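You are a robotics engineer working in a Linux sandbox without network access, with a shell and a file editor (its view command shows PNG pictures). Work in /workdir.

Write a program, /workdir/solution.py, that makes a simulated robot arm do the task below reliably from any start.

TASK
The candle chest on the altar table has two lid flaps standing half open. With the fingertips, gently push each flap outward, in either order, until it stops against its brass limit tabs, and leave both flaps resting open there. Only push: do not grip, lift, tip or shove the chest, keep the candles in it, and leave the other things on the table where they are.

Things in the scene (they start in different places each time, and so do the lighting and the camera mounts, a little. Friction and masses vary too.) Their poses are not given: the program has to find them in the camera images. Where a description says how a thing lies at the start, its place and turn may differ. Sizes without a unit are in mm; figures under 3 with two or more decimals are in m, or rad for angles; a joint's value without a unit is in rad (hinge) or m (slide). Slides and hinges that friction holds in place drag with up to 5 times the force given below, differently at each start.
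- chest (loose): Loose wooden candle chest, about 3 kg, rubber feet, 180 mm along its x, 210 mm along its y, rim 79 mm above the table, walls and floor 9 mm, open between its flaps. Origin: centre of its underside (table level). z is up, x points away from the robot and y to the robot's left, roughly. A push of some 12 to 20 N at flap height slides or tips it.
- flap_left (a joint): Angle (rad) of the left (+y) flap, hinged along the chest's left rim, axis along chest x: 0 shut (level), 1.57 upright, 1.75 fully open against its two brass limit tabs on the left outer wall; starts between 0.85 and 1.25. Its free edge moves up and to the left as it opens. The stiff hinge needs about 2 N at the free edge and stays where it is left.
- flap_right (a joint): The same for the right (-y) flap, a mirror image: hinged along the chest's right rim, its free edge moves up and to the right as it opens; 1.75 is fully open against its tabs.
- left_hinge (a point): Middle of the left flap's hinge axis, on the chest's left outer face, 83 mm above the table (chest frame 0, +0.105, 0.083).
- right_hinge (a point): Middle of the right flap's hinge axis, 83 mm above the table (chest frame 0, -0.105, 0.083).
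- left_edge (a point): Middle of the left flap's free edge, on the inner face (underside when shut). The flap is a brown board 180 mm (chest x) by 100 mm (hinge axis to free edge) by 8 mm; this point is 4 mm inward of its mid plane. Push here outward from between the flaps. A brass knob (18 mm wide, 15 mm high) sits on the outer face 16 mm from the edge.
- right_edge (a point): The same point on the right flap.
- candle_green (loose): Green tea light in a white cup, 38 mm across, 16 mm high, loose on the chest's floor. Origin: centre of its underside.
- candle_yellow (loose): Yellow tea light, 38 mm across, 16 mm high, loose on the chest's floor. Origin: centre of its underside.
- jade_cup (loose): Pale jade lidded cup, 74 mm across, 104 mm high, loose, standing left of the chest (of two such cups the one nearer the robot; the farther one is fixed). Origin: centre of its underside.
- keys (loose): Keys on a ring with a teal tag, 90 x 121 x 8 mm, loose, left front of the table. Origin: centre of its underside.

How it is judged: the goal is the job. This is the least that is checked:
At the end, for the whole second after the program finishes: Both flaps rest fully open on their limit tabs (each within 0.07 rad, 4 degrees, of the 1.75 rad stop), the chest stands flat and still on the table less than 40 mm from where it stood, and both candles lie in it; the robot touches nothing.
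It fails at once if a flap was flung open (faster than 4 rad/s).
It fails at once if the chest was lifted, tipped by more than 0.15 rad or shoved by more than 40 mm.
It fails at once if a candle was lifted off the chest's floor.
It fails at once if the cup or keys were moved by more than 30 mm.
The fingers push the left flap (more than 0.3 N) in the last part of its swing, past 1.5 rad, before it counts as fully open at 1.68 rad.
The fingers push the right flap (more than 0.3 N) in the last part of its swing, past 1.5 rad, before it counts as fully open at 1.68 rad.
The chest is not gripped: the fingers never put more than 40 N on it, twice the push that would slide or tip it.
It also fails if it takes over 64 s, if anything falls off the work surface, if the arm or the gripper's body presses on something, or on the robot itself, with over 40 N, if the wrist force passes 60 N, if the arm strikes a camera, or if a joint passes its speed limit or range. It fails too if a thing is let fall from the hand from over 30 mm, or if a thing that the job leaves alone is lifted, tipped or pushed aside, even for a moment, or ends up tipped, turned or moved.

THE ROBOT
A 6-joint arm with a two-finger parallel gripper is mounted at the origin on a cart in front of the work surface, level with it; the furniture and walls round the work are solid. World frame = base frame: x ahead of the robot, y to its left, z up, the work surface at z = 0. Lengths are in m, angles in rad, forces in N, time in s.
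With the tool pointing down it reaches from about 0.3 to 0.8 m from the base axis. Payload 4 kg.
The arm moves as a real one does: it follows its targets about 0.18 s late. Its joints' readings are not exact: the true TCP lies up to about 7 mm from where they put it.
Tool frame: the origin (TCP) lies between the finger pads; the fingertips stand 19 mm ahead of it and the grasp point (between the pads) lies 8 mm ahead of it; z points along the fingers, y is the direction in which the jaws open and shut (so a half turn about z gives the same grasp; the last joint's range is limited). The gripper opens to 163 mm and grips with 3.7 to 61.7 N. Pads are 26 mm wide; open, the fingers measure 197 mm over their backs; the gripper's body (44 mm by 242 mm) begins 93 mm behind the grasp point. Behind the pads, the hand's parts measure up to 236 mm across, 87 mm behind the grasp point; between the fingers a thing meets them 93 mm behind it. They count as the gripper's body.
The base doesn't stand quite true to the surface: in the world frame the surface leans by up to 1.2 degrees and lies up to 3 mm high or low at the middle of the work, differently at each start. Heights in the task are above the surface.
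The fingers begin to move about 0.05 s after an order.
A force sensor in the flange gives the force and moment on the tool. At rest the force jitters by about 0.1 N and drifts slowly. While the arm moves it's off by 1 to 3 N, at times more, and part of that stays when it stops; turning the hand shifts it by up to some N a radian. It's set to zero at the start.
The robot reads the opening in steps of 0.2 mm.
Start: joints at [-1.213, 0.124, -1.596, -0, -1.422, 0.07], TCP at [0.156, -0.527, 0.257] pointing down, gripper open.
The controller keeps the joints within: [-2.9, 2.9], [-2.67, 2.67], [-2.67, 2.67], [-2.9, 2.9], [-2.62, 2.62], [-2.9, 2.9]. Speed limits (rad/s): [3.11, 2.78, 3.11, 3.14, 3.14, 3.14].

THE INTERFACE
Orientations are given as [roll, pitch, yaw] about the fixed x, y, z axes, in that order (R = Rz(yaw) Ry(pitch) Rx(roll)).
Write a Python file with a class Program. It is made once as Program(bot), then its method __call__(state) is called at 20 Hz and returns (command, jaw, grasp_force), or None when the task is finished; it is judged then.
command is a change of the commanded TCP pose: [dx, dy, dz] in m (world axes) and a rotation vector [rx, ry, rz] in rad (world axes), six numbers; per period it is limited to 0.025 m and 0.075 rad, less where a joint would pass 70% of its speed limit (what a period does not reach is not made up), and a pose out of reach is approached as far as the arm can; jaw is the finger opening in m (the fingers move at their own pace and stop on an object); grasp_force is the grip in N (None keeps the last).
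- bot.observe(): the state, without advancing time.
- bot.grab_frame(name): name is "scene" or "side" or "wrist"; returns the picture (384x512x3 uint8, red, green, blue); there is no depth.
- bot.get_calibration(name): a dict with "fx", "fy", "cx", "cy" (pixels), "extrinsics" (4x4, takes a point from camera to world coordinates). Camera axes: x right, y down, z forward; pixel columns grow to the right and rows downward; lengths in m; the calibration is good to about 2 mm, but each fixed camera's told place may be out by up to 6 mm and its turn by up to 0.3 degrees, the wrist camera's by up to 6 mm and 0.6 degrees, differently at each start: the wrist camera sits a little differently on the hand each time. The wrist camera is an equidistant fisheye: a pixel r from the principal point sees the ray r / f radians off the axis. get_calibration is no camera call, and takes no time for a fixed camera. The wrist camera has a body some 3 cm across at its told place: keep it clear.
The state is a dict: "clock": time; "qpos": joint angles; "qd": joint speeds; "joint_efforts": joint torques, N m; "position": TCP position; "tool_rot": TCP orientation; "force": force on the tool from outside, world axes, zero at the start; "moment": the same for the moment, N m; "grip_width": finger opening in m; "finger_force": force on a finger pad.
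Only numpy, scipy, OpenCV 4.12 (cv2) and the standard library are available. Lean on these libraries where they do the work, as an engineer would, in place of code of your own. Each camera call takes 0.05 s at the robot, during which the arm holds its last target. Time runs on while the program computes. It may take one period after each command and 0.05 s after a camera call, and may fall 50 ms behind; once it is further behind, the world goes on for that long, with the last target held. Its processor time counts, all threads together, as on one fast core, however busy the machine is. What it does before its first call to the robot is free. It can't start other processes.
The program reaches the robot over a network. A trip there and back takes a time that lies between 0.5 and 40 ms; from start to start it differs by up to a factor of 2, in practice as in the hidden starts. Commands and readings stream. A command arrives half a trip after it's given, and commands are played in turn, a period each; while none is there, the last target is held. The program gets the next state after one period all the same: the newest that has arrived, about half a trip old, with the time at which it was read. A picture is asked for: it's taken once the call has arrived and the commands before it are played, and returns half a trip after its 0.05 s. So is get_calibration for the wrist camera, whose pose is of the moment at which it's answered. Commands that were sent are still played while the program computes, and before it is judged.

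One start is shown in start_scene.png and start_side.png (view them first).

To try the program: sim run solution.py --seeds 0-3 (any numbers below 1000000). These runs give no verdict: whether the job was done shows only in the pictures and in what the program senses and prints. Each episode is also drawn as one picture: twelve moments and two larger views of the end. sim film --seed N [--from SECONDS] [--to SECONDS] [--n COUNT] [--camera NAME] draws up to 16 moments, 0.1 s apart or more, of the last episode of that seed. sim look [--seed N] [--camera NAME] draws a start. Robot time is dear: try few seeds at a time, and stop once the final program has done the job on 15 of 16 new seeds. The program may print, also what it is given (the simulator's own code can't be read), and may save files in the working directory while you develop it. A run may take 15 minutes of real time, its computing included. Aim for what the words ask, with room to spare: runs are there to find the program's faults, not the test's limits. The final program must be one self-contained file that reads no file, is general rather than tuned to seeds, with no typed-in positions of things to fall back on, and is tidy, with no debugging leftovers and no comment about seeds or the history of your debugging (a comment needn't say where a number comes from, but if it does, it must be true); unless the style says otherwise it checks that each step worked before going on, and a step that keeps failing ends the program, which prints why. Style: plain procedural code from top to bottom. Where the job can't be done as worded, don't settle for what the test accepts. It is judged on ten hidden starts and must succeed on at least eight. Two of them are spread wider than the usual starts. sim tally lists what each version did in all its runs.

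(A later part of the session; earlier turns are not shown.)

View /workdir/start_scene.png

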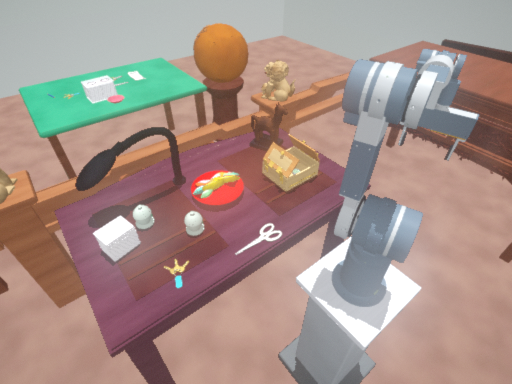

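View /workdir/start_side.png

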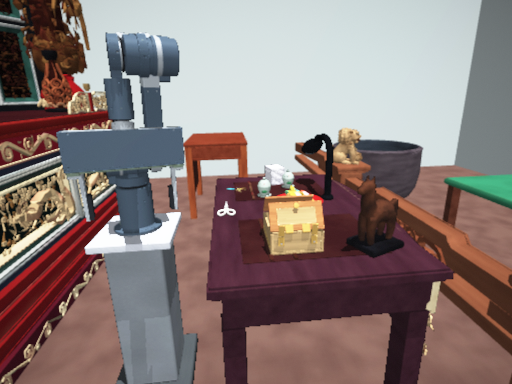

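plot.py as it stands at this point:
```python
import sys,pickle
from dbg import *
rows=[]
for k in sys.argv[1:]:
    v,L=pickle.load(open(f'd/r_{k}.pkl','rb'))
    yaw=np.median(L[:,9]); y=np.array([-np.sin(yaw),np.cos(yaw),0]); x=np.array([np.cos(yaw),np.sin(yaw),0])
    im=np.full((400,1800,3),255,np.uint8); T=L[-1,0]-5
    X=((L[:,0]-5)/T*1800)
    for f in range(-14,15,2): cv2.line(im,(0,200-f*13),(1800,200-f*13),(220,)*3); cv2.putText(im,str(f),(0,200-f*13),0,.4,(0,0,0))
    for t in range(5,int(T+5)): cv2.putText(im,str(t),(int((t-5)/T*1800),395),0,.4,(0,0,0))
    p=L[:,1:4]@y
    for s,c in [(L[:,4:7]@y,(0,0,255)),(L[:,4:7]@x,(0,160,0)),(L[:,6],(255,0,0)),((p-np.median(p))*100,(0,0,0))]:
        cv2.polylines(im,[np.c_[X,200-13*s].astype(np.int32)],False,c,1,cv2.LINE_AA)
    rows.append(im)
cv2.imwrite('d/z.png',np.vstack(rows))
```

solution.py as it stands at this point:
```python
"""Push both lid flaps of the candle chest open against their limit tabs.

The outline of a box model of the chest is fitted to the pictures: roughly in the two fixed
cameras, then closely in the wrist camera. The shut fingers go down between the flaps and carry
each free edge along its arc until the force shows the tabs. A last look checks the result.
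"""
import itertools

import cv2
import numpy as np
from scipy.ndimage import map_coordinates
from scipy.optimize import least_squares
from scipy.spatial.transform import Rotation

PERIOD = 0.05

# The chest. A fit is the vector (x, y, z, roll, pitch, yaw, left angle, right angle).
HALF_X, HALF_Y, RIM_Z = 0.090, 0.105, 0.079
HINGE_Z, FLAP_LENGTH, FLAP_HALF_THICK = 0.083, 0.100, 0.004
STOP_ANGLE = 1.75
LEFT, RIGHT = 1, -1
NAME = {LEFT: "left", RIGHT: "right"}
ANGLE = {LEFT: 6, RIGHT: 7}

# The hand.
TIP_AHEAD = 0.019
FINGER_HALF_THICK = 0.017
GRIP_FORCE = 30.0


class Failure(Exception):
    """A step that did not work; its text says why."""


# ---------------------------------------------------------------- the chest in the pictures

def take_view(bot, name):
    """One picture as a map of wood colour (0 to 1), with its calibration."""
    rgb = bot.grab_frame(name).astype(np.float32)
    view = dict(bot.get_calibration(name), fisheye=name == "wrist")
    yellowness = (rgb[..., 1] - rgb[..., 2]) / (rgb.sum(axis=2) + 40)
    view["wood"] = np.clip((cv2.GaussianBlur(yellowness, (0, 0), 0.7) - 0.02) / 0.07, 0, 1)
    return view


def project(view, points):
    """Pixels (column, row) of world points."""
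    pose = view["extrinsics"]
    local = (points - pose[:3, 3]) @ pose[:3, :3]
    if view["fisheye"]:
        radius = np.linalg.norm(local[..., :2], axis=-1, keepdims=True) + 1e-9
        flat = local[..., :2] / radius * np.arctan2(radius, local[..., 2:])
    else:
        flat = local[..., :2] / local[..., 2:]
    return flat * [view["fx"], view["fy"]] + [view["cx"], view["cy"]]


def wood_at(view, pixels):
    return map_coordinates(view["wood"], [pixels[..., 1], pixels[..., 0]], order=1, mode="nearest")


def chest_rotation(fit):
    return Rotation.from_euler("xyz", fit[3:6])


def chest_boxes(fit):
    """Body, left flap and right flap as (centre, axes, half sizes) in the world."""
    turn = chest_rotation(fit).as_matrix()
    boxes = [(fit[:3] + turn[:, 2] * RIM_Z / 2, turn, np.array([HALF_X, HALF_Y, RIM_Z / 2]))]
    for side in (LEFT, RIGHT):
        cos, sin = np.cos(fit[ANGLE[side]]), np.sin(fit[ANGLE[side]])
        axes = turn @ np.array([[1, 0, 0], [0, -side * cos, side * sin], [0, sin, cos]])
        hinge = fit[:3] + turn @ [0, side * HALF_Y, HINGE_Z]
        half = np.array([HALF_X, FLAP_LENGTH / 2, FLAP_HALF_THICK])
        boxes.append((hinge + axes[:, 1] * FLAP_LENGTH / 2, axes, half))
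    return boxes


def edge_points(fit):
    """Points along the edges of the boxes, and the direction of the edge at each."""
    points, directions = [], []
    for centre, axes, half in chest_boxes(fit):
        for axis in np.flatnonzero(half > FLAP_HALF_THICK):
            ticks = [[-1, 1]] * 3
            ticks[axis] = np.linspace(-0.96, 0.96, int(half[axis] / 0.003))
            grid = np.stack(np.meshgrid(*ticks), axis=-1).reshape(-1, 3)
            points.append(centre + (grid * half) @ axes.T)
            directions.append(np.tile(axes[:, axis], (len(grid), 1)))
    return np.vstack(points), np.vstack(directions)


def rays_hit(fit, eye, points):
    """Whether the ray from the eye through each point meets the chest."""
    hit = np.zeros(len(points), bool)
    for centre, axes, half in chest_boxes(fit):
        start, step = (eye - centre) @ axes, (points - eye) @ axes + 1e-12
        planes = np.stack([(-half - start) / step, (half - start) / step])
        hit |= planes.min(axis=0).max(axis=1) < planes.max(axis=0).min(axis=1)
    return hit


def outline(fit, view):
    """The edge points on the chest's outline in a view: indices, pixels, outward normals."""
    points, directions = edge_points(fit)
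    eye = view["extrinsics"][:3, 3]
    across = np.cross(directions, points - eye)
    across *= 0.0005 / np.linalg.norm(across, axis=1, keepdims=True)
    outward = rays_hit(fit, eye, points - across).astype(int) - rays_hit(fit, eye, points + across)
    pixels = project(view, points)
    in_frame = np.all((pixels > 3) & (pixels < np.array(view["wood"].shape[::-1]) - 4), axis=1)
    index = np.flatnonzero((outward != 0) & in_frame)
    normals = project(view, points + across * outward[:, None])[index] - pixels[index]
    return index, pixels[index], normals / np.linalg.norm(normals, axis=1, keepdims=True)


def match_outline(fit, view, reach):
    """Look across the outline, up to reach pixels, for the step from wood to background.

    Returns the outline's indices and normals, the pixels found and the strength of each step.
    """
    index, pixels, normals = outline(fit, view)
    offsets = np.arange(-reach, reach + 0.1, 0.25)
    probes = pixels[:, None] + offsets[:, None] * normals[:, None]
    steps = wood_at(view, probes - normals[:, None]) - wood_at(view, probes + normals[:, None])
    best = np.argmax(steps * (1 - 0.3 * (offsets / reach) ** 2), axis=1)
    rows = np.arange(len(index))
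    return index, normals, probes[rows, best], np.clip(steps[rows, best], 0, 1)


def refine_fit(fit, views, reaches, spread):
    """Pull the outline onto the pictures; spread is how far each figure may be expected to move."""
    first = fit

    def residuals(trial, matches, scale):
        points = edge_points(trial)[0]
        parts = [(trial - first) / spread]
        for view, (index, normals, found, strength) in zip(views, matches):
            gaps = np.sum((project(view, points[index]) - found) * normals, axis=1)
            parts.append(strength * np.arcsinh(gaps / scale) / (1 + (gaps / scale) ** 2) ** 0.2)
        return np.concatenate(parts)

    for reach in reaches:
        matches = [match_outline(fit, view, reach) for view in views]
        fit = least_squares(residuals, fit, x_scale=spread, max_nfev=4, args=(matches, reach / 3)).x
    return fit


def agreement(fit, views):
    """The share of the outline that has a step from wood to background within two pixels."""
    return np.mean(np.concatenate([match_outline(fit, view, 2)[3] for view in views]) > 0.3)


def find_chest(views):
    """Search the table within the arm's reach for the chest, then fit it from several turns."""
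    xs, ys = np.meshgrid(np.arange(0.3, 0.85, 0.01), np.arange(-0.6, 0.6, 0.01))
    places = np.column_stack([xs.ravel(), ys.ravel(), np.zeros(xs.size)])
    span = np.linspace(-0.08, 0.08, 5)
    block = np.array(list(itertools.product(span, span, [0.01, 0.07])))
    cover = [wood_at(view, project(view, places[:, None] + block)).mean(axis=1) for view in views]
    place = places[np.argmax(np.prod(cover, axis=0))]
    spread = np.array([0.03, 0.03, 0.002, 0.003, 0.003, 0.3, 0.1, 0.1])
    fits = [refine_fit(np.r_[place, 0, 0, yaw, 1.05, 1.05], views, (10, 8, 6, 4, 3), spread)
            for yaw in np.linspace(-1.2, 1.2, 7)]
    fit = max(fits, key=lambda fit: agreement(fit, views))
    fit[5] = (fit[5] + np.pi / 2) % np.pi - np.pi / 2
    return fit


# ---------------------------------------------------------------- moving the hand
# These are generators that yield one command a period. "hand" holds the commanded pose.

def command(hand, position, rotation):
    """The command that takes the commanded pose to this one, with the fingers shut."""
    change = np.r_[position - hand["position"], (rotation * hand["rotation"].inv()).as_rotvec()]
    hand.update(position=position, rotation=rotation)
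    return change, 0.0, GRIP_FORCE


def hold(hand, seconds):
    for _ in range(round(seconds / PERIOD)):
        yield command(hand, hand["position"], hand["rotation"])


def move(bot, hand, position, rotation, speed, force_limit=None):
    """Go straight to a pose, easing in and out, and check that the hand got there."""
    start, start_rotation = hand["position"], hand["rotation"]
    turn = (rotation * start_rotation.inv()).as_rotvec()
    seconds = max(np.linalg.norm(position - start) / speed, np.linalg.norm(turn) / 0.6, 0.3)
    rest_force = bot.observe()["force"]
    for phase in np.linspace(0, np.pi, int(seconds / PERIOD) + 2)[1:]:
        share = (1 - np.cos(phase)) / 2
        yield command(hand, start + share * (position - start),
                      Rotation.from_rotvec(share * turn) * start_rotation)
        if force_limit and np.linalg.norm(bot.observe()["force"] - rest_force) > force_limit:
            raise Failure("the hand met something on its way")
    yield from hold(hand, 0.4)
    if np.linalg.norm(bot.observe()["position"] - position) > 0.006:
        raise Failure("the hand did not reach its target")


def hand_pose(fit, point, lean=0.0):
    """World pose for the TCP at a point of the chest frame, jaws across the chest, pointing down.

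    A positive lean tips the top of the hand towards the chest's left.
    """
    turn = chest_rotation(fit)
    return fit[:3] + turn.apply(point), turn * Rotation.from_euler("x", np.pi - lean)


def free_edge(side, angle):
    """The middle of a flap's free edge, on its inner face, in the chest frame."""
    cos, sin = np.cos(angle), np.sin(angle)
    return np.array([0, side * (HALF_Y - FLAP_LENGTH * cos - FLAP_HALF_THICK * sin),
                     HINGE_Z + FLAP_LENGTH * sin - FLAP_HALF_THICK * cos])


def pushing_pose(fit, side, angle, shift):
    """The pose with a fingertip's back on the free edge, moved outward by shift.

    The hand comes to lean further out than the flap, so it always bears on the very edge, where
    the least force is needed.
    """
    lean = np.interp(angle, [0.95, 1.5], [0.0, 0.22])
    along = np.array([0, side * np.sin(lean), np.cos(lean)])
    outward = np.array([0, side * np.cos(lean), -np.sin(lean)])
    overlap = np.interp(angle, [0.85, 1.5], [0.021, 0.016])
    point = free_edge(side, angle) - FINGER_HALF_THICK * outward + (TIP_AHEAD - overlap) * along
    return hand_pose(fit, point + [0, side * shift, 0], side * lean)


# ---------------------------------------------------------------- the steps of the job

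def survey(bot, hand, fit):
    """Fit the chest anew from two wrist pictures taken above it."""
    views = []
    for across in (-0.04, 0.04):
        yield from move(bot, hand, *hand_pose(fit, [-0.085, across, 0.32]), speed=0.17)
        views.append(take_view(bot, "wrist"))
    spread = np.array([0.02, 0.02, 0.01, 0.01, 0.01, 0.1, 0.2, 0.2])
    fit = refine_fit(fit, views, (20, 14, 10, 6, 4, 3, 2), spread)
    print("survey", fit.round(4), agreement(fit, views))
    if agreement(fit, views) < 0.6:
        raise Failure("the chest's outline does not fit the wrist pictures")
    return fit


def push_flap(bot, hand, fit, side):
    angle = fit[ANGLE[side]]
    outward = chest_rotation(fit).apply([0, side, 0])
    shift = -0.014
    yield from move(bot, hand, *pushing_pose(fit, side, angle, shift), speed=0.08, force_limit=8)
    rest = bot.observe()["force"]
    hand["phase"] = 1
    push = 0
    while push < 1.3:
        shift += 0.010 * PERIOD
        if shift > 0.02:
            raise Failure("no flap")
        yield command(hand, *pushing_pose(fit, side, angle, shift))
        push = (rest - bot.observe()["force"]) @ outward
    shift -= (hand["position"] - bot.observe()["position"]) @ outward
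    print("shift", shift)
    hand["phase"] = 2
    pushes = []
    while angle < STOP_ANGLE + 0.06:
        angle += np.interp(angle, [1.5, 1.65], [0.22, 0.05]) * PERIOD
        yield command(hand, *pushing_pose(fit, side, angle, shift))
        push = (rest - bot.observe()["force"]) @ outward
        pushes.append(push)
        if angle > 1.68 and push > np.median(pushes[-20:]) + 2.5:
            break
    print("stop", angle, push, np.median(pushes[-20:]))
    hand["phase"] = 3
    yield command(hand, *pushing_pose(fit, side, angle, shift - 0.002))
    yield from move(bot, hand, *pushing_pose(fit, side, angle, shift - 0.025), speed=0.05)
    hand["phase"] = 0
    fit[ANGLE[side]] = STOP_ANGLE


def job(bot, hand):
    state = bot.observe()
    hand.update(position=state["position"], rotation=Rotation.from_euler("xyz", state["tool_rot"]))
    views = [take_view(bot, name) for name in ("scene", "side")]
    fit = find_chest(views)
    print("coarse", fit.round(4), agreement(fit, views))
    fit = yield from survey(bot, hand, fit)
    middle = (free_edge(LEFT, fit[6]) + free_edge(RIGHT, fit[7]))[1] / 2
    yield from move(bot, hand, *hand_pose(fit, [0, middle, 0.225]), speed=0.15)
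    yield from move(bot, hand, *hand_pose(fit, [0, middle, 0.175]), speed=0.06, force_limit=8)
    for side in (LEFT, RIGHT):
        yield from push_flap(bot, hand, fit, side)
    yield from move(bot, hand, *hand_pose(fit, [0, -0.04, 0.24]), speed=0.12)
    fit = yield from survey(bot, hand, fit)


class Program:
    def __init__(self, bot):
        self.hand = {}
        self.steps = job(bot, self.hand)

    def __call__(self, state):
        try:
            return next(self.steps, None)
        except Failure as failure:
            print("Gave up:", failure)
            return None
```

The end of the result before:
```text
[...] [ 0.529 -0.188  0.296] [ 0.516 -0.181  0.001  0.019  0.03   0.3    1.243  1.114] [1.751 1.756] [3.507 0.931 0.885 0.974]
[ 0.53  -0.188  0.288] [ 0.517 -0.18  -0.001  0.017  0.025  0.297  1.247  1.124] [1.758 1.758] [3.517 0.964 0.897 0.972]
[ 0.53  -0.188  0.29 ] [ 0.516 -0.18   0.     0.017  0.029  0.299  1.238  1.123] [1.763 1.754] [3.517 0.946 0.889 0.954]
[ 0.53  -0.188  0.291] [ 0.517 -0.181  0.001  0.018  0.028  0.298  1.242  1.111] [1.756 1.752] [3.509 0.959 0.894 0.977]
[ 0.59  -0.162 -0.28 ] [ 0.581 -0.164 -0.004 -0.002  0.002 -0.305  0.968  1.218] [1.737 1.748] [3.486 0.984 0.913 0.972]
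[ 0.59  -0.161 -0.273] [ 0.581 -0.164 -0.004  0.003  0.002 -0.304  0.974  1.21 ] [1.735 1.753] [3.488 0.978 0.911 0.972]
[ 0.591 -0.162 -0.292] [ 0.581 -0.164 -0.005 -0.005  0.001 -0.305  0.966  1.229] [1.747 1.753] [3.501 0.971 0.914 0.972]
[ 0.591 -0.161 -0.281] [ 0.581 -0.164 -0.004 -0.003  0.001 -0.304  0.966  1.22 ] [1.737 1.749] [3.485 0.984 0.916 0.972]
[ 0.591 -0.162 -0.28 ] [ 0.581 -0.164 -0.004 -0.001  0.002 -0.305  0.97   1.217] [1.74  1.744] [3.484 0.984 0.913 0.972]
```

```bash
cd /workdir; python3 - <<'E'
s=open('solution.py').read()
s=s.replace('''np.clip((cv2.GaussianBlur(yellowness, (0, 0), 0.7) - 0.02) / 0.07, 0, 1)''','''np.clip(cv2.GaussianBlur(yellowness, (0, 0), 0.7) / 0.13, 0, 1)''')
s=s.replace('''np.clip(steps[rows, best], 0, 1)''','''np.clip(steps[rows, best] / 0.55, 0, 1)''')
s=s.replace('''PERIOD = 0.05
''','''PERIOD = 0.05
LATEST_RETRY = 46.0    # s; a push begun later than this might overrun the time allowed
''')
s=s.replace('''STOP_ANGLE = 1.75
''','''STOP_ANGLE = 1.75
OPEN_TOLERANCE = 0.05  # rad that the two flaps together may be seen short of their stops
''')
a=s.index('def find_chest'); b=s.index('# ---------------------------------------------------------------- moving')
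s=s[:a]+'''def find_chest(views):
    """Try the most wood-coloured places within the arm's reach until the chest's outline fits."""
    xs, ys = np.meshgrid(np.arange(0.3, 0.8, 0.01), np.arange(-0.6, 0.6, 0.01))
    places = np.column_stack([xs.ravel(), ys.ravel(), np.zeros(xs.size)])
    span = np.linspace(-0.08, 0.08, 5)
    block = np.array(list(itertools.product(span, span, [0.01, 0.07])))
    cover = np.prod([wood_at(view, project(view, places[:, None] + block)).mean(axis=1)
                     for view in views], axis=0)
    spread = np.array([0.03, 0.03, 0.002, 0.003, 0.003, 0.3, 0.1, 0.1])
    fits = []
    for _ in range(3):
        place = places[np.argmax(cover)]
        cover[np.linalg.norm(places - place, axis=1) < 0.05] = 0
        fits += [refine_fit(np.r_[place, 0, 0, yaw, 1.05, 1.05], views, (10, 8, 6, 4, 3), spread)
                 for yaw in np.linspace(-1.2, 1.2, 7)]
        fit = max(fits, key=lambda candidate: agreement(candidate, views))
        if agreement(fit, views) > 0.8:
            break
    if agreement(fit, views) < 0.55:
        raise Failure("the chest was not found in the fixed cameras")
    if np.cos(fit[5]) < 0:
        # The chest looks the same after a half turn; keep its x pointing away from the robot.
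        fit = np.r_[fit[:3], -fit[3:5], fit[5] - np.copysign(np.pi, fit[5]), fit[7], fit[6]]
    return fit


'''+s[b:]
s=s[:s.index('def pushing_pose')]+'''def pushing_pose(fit, side, angle):
    """The pose that puts the back of a fingertip on the free edge of a flap at this angle.

    The hand comes to lean further out than the flap, so it bears on the very edge, where the
    least force is needed. While the flap rises, the finger rises a little faster, so that friction
    helps to raise it; near the tabs the finger sinks again, so as not to pull the chest upward.
    """
    lean = np.interp(angle, [0.95, 1.5], [0.0, 0.22])
    overlap = np.interp(angle, [0.85, 1.45, STOP_ANGLE], [0.025, 0.015, 0.017])
    along = np.array([0, side * np.sin(lean), np.cos(lean)])
    outward = np.array([0, side * np.cos(lean), -np.sin(lean)])
    point = free_edge(side, angle) - FINGER_HALF_THICK * outward + (TIP_AHEAD - overlap) * along
    return hand_pose(fit, point, side * lean)


# ---------------------------------------------------------------- the steps of the job

def survey(bot, hand, fit):
    """Fit the chest anew to two wrist pictures taken from above it."""
    spread = np.array([0.02, 0.02, 0.01, 0.01, 0.01, 0.1, 0.2, 0.2])
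    for height in (0.32, 0.37):
        views = []
        for across in (-0.04, 0.04):
            yield from move(bot, hand, *hand_pose(fit, [-0.085, across, height]), speed=0.17)
            views.append(take_view(bot, "wrist"))
        fits = [refine_fit(fit, views, reaches, spread)
                for reaches in ((20, 14, 10, 6, 4, 3, 2), (40, 30, 20, 14, 10, 6, 4, 3, 2))]
        best = max(fits, key=lambda candidate: agreement(candidate, views))
        if agreement(best, views) > 0.7:
            return best
    raise Failure("the chest's outline does not fit the wrist pictures")


def lower_between_flaps(bot, hand, fit):
    middle = np.mean([free_edge(side, fit[ANGLE[side]])[1] for side in (LEFT, RIGHT)])
    yield from move(bot, hand, *hand_pose(fit, [0, middle, 0.225]), speed=0.15)
    yield from move(bot, hand, *hand_pose(fit, [0, middle, 0.175]), speed=0.06, force_limit=8)


def push_flap(bot, hand, fit, side, known_drag):
    """Follow the flap's arc until the force steps up at the tabs, then let go.

    known_drag is the hinge's drag from an earlier push, or 0; it keeps the first touch of a
    nearly open flap from being taken for the tabs. Returns the drag felt.
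    """
    turn = chest_rotation(fit)
    seen_angle = min(fit[ANGLE[side]], STOP_ANGLE)
    seen_position = pushing_pose(fit, side, seen_angle)[0]
    angle = seen_angle - 0.016 / (FLAP_LENGTH * np.sin(seen_angle))
    yield from move(bot, hand, *pushing_pose(fit, side, angle), speed=0.08, force_limit=8)

    rest_force = bot.observe()["force"]
    last_angle = STOP_ANGLE + 0.15
    pushes, touched, on_tabs = [], False, False
    while angle < last_angle and not on_tabs:
        angle += np.interp(angle, [1.5, 1.62], [0.2, 0.04]) * PERIOD
        yield command(hand, *pushing_pose(fit, side, angle))
        state = bot.observe()
        push = (rest_force - state["force"]) @ turn.apply([0, side * np.sin(angle), np.cos(angle)])
        pushes.append(push)
        drag = max(np.median(pushes[-20:]), known_drag)
        if push > 4 and not touched and angle < seen_angle + 0.2:
            # A stiff hinge leaves little force in hand to feel the tabs by, but it shows clearly
            # where the flap really is, which bounds how far the hand need go.
            touched = True
            offset = (state["position"] - seen_position) @ turn.apply([0, side, 0])
            last_angle = min(last_angle, STOP_ANGLE + offset / FLAP_LENGTH + 0.08)
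        on_tabs = angle > 1.6 and push > drag + np.interp(drag, [4, 8], [3.0, 1.8])
        if push > 16:
            break

    # The arm lags, so the target is taken back at once to shed the force.
    yield command(hand, *pushing_pose(fit, side, angle - 0.02))
    position, rotation = hand["position"], hand["rotation"]
    yield from move(bot, hand, position - turn.apply([0, side * 0.02, 0]), rotation, speed=0.05)
    print(f"{NAME[side]} flap: drag {drag:.1f} N, last push {push:.1f} N, "
          f"tabs {'felt' if on_tabs else 'not felt'}")
    fit[ANGLE[side]] = min(angle, STOP_ANGLE)
    return drag


def open_chest(bot, hand):
    state = bot.observe()
    hand.update(position=state["position"], rotation=Rotation.from_euler("xyz", state["tool_rot"]))
    fit = find_chest([take_view(bot, name) for name in ("scene", "side")])
    fit = yield from survey(bot, hand, fit)
    first_place = fit[:2].copy()
    print(f"chest at ({fit[0]:.3f}, {fit[1]:.3f}), yaw {fit[5]:.2f}, "
          f"flaps at {fit[6]:.2f} and {fit[7]:.2f} rad")

    drags = {LEFT: 0.0, RIGHT: 0.0}
    sides = [LEFT, RIGHT]
    for _ in range(3):
        try:
            yield from lower_between_flaps(bot, hand, fit)
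            for side in sides:
                drags[side] = yield from push_flap(bot, hand, fit, side, drags[side])
        except Failure as failure:
            print("Backing out:", failure)
        yield from move(bot, hand, np.r_[hand["position"][:2], fit[2] + 0.25], hand["rotation"],
                        speed=0.12)

        fit = yield from survey(bot, hand, fit)
        moved = np.linalg.norm(fit[:2] - first_place)
        print(f"flaps now at {fit[6]:.2f} and {fit[7]:.2f} rad, chest moved {moved * 1000:.0f} mm")
        if moved > 0.02:
            raise Failure("the chest slides under the push")
        # The sum of the angles is seen better than either, and neither can pass its stop.
        if fit[6] + fit[7] > 2 * STOP_ANGLE - OPEN_TOLERANCE:
            print("Both flaps rest on their tabs.")
            return
        if bot.observe()["clock"] > LATEST_RETRY:
            break
        least_open = LEFT if fit[6] < fit[7] else RIGHT
        sides = [side for side in (LEFT, RIGHT) if side == least_open or fit[ANGLE[side]] < 1.6]
    raise Failure("a flap stays short of its tabs")


class Program:
    def __init__(self, bot):
        self.steps = open_chest(bot, hand={})

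    def __call__(self, state):
        try:
            return next(self.steps, None)
        except Failure as failure:
            print("Gave up:", failure)
            return None
'''
open('solution.py','w').write(s)
E
cat solution.py wrap.txt > dev.py; sim run dev.py --seeds 10-13
```

```text
seed 10: ran (32.87 s, 2.31 s of it while the program computed)
  peaks (forces smoothed over 0.04 s; joint_speed as a share of its limit): {'wrist_N': 10.61, 'joint_speed': 0.29}
  printed:
    chest at (0.460, -0.263), yaw -0.14, flaps at 1.03 and 1.01 rad
    left flap: drag 6.1 N, last push 8.7 N, tabs felt
    right flap: drag 5.1 N, last push 8.5 N, tabs felt
    flaps now at 1.77 and 1.73 rad, chest moved 3 mm
    Both flaps rest on their tabs.
    key 22219
seed 11: ran (32.97 s, 1.68 s of it while the program computed)
  peaks (forces smoothed over 0.04 s; joint_speed as a share of its limit): {'wrist_N': 9.31, 'joint_speed': 0.21}
  printed:
    chest at (0.481, -0.216), yaw -0.81, flaps at 1.00 and 1.07 rad
    left flap: drag 1.3 N, last push 5.0 N, tabs felt
    right flap: drag 4.3 N, last push 7.8 N, tabs felt
    flaps now at 1.77 and 1.73 rad, chest moved 3 mm
    Both flaps rest on their tabs.
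    key 24247
seed 12: ran (34.22 s, 2.01 s of it while the program computed)
  peaks (forces smoothed over 0.04 s; joint_speed as a share of its limit): {'wrist_N': 12.03, 'joint_speed': 0.29}
  printed:
    chest at (0.432, -0.180), yaw -0.27, flaps at 0.88 and 1.21 rad
    left flap: drag 4.9 N, last push 8.7 N, tabs felt
    right flap: drag 5.4 N, last push 9.5 N, tabs felt
    flaps now at 1.73 and 1.75 rad, chest moved 0 mm
    Both flaps rest on their tabs.
    key 21865
seed 13: ran (32.54 s, 1.93 s of it while the program computed)
  peaks (forces smoothed over 0.04 s; joint_speed as a share of its limit): {'wrist_N': 7.96, 'joint_speed': 0.28}
  printed:
    chest at (0.551, -0.220), yaw -0.17, flaps at 1.14 and 1.24 rad
    left flap: drag 1.7 N, last push 5.4 N, tabs felt
    right flap: drag 1.9 N, last push 5.7 N, tabs felt
    flaps now at 1.77 and 1.72 rad, chest moved 2 mm
    Both flaps rest on their tabs.
    key 20647
seed 10 drawn, picture: /workdir/pics/film_12_10.png
seed 11 drawn, picture: /workdir/pics/film_12_11.png
seed 12 drawn, picture: /workdir/pics/film_12_12.png
seed 13 drawn, picture: /workdir/pics/film_12_13.png
4 run
```

```bash
cd /workdir; python3 plot.py 22219 24247 21865 20647; sim film --seed 12 --from 8 --to 29 --n 12 --camera side;  sim film --seed 12 --from 8 --to 29 --n 12 --camera wrist
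```

View /workdir/d/z.png

```text
picture: /workdir/pics/part_0_12.png
picture: /workdir/pics/part_1_12.png
```

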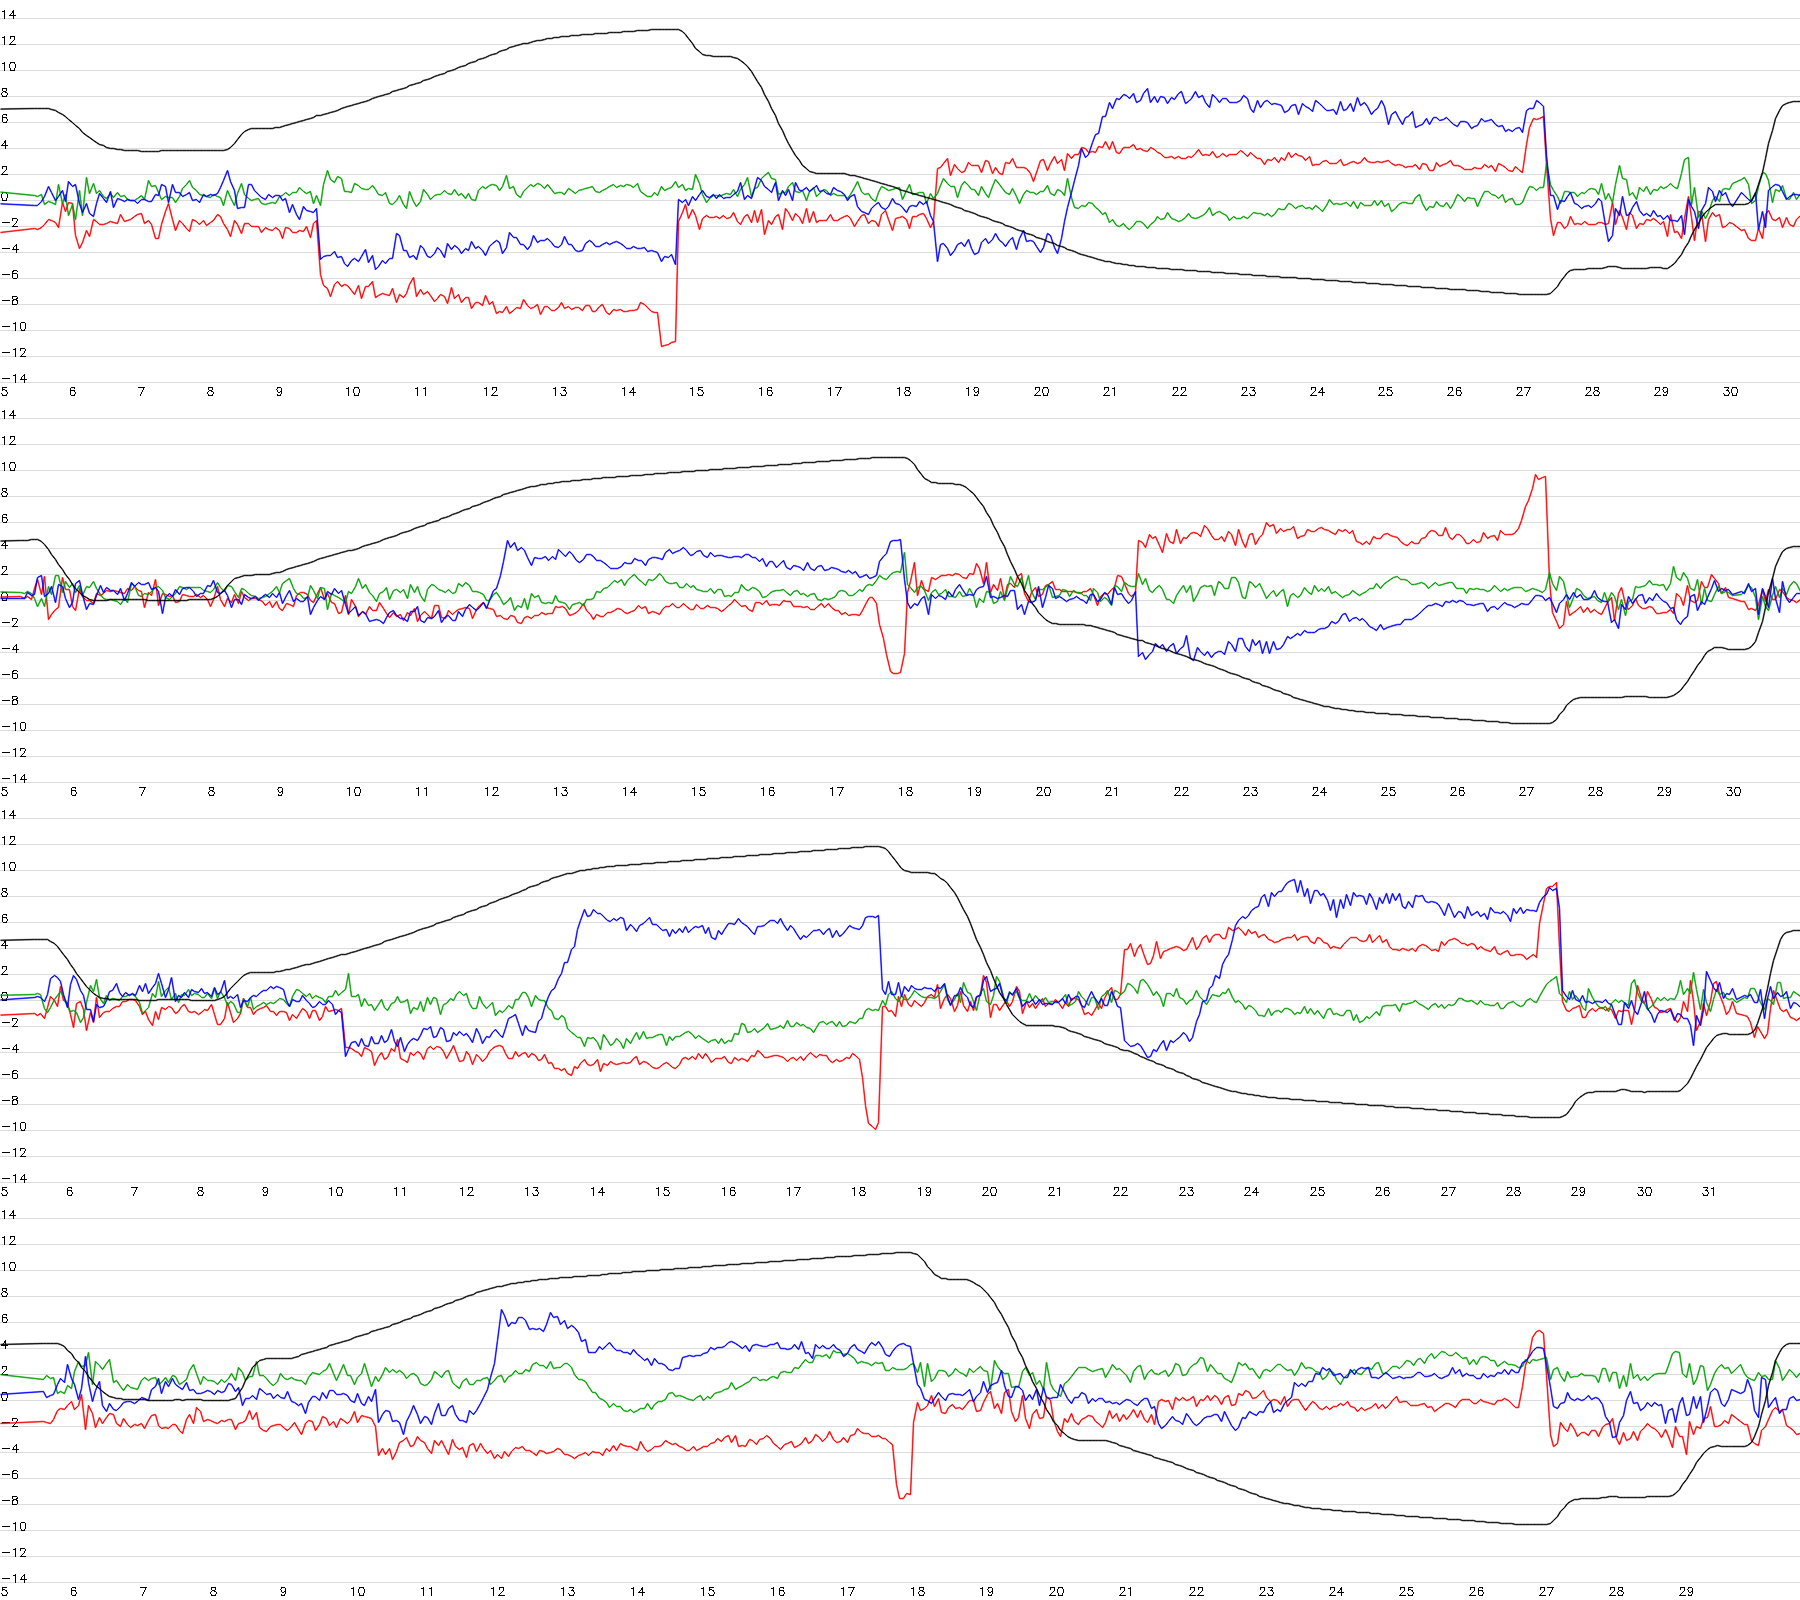

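View /workdir/pics/part_0_12.png

View /workdir/pics/part_1_12.png

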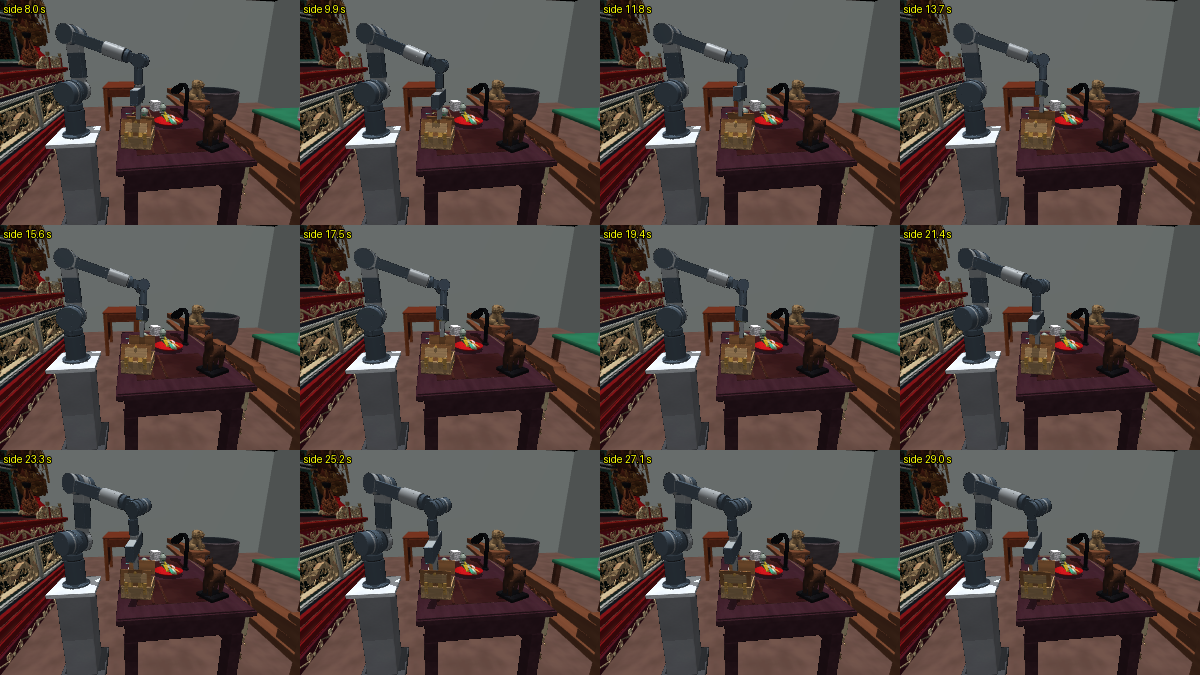

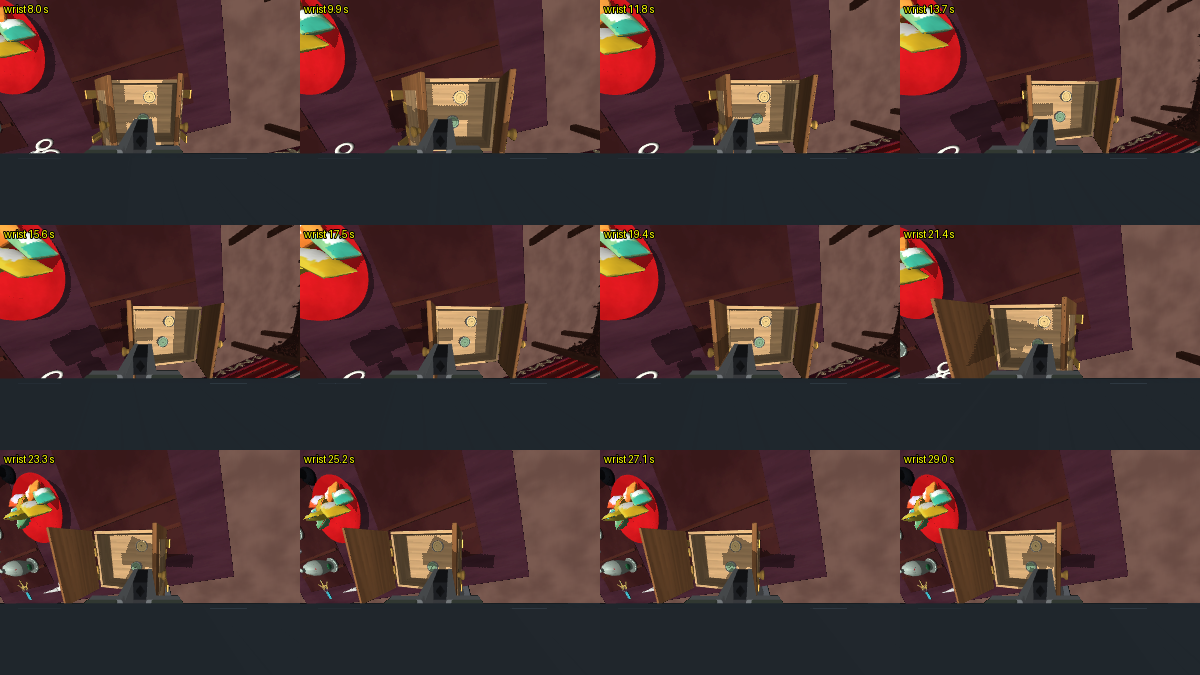

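```bash
cd /workdir; python3 - <<'E'
s=open('solution.py').read()
def rep(a,b):
    global s
    assert s.count(a)==1,a
    s=s.replace(a,b)
rep('def pushing_pose(fit, side, angle):','def pushing_pose(fit, side, angle, lift=0.0):')
rep('''least force is needed. While the flap rises, the finger rises a little faster, so that friction
    helps to raise it; near the tabs the finger sinks again, so as not to pull the chest upward.
''','''least force is needed. The finger rises a little faster than the edge, so that friction helps
    to raise the flap; lift draws it up further.
''')
rep('np.interp(angle, [0.85, 1.45, STOP_ANGLE], [0.025, 0.015, 0.017])','np.interp(angle, [0.85, 1.6], [0.026, 0.017]) - lift')
rep('seen_angle - 0.016 /','seen_angle - 0.02 /')
rep('STOP_ANGLE + 0.15','STOP_ANGLE + 0.18')
rep('pushes, touched, on_tabs = [], False, False','pushes, lift, touched, on_tabs = [], 0.0, False, False')
rep('[1.5, 1.62], [0.2, 0.04]','[1.48, 1.6], [0.2, 0.04]')
rep('''        yield command(hand, *pushing_pose(fit, side, angle))
        state = bot.observe()
        push = (rest_force - state["force"]) @ turn.apply([0, side * np.sin(angle), np.cos(angle)])
''','''        yield command(hand, *pushing_pose(fit, side, angle, lift))
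        state = bot.observe()
        _, across, up = turn.inv().apply(rest_force - state["force"])
        push = side * across * np.sin(angle) + up * np.cos(angle)
        towards_hinge = side * across * np.cos(angle) - up * np.sin(angle)
        # Force along the flap does no work on the hinge, so the finger gives way to it.
        lift = np.clip(lift + 0.00025 * towards_hinge * PERIOD, -0.004, 0.004)
''')
rep('angle > 1.6 and','angle > 1.58 and')
rep('angle - 0.02))','angle - 0.02, lift))')
rep('LATEST_RETRY = 46.0','LATEST_RETRY = 45.0')
open('solution.py','w').write(s)
t=s.replace("        if push > 16:","        if push > 16 or (known_drag==0 and side==RIGHT and angle>1.66):")
open('dev_retry.py','w').write(t+open('wrap.txt').read())
E
cat solution.py wrap.txt > dev.py; sim run dev.py --seeds 10,0,20; sim run dev_retry.py --seeds 12
```

```text
seed 10: ran (32.93 s, 1.27 s of it while the program computed)
  peaks (forces smoothed over 0.04 s; joint_speed as a share of its limit): {'wrist_N': 10.32, 'joint_speed': 0.29}
  printed:
    chest at (0.460, -0.263), yaw -0.14, flaps at 1.03 and 1.01 rad
    left flap: drag 5.9 N, last push 9.2 N, tabs felt
    right flap: drag 4.5 N, last push 7.9 N, tabs felt
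    flaps now at 1.78 and 1.73 rad, chest moved 3 mm
    Both flaps rest on their tabs.
    key 22219
seed 0: ran (35.58 s, 1.78 s of it while the program computed)
  peaks (forces smoothed over 0.04 s; joint_speed as a share of its limit): {'wrist_N': 10.82, 'joint_speed': 0.17}
  printed:
    chest at (0.570, -0.222), yaw -0.69, flaps at 1.09 and 1.01 rad
    left flap: drag 7.0 N, last push 9.4 N, tabs felt
    right flap: drag 6.4 N, last push 9.1 N, tabs felt
    flaps now at 1.78 and 1.72 rad, chest moved 2 mm
    Both flaps rest on their tabs.
    key 22185
seed 20: ran (33.98 s, 1.38 s of it while the program computed)
  peaks (forces smoothed over 0.04 s; joint_speed as a share of its limit): {'wrist_N': 10.39, 'joint_speed': 0.31}
  printed:
    chest at (0.528, -0.124), yaw 0.28, flaps at 1.15 and 1.08 rad
    left flap: drag 1.4 N, last push 6.3 N, tabs felt
    right flap: drag 5.6 N, last push 8.5 N, tabs felt
    flaps now at 1.74 and 1.75 rad, chest moved 1 mm
    Both flaps rest on their tabs.
    key 24419
seed 0 drawn, picture: /workdir/pics/film_15_0.png
seed 10 drawn, picture: /workdir/pics/film_15_10.png
seed 20 drawn, picture: /workdir/pics/film_15_20.png
3 run
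seed 12: ran (46.02 s, 2.02 s of it while the program computed)
  peaks (forces smoothed over 0.04 s; joint_speed as a share of its limit): {'wrist_N': 10.58, 'joint_speed': 0.27}
  printed:
    chest at (0.432, -0.179), yaw -0.27, flaps at 0.88 and 1.22 rad
    left flap: drag 4.2 N, last push 7.5 N, tabs felt
    right flap: drag 4.6 N, last push 5.2 N, tabs not felt
    flaps now at 1.75 and 1.63 rad, chest moved 1 mm
    right flap: drag 4.7 N, last push 8.8 N, tabs felt
    flaps now at 1.73 and 1.75 rad, chest moved 1 mm
    Both flaps rest on their tabs.
    key 21865
seed 12 drawn, picture: /workdir/pics/film_16_12.png
1 run
```

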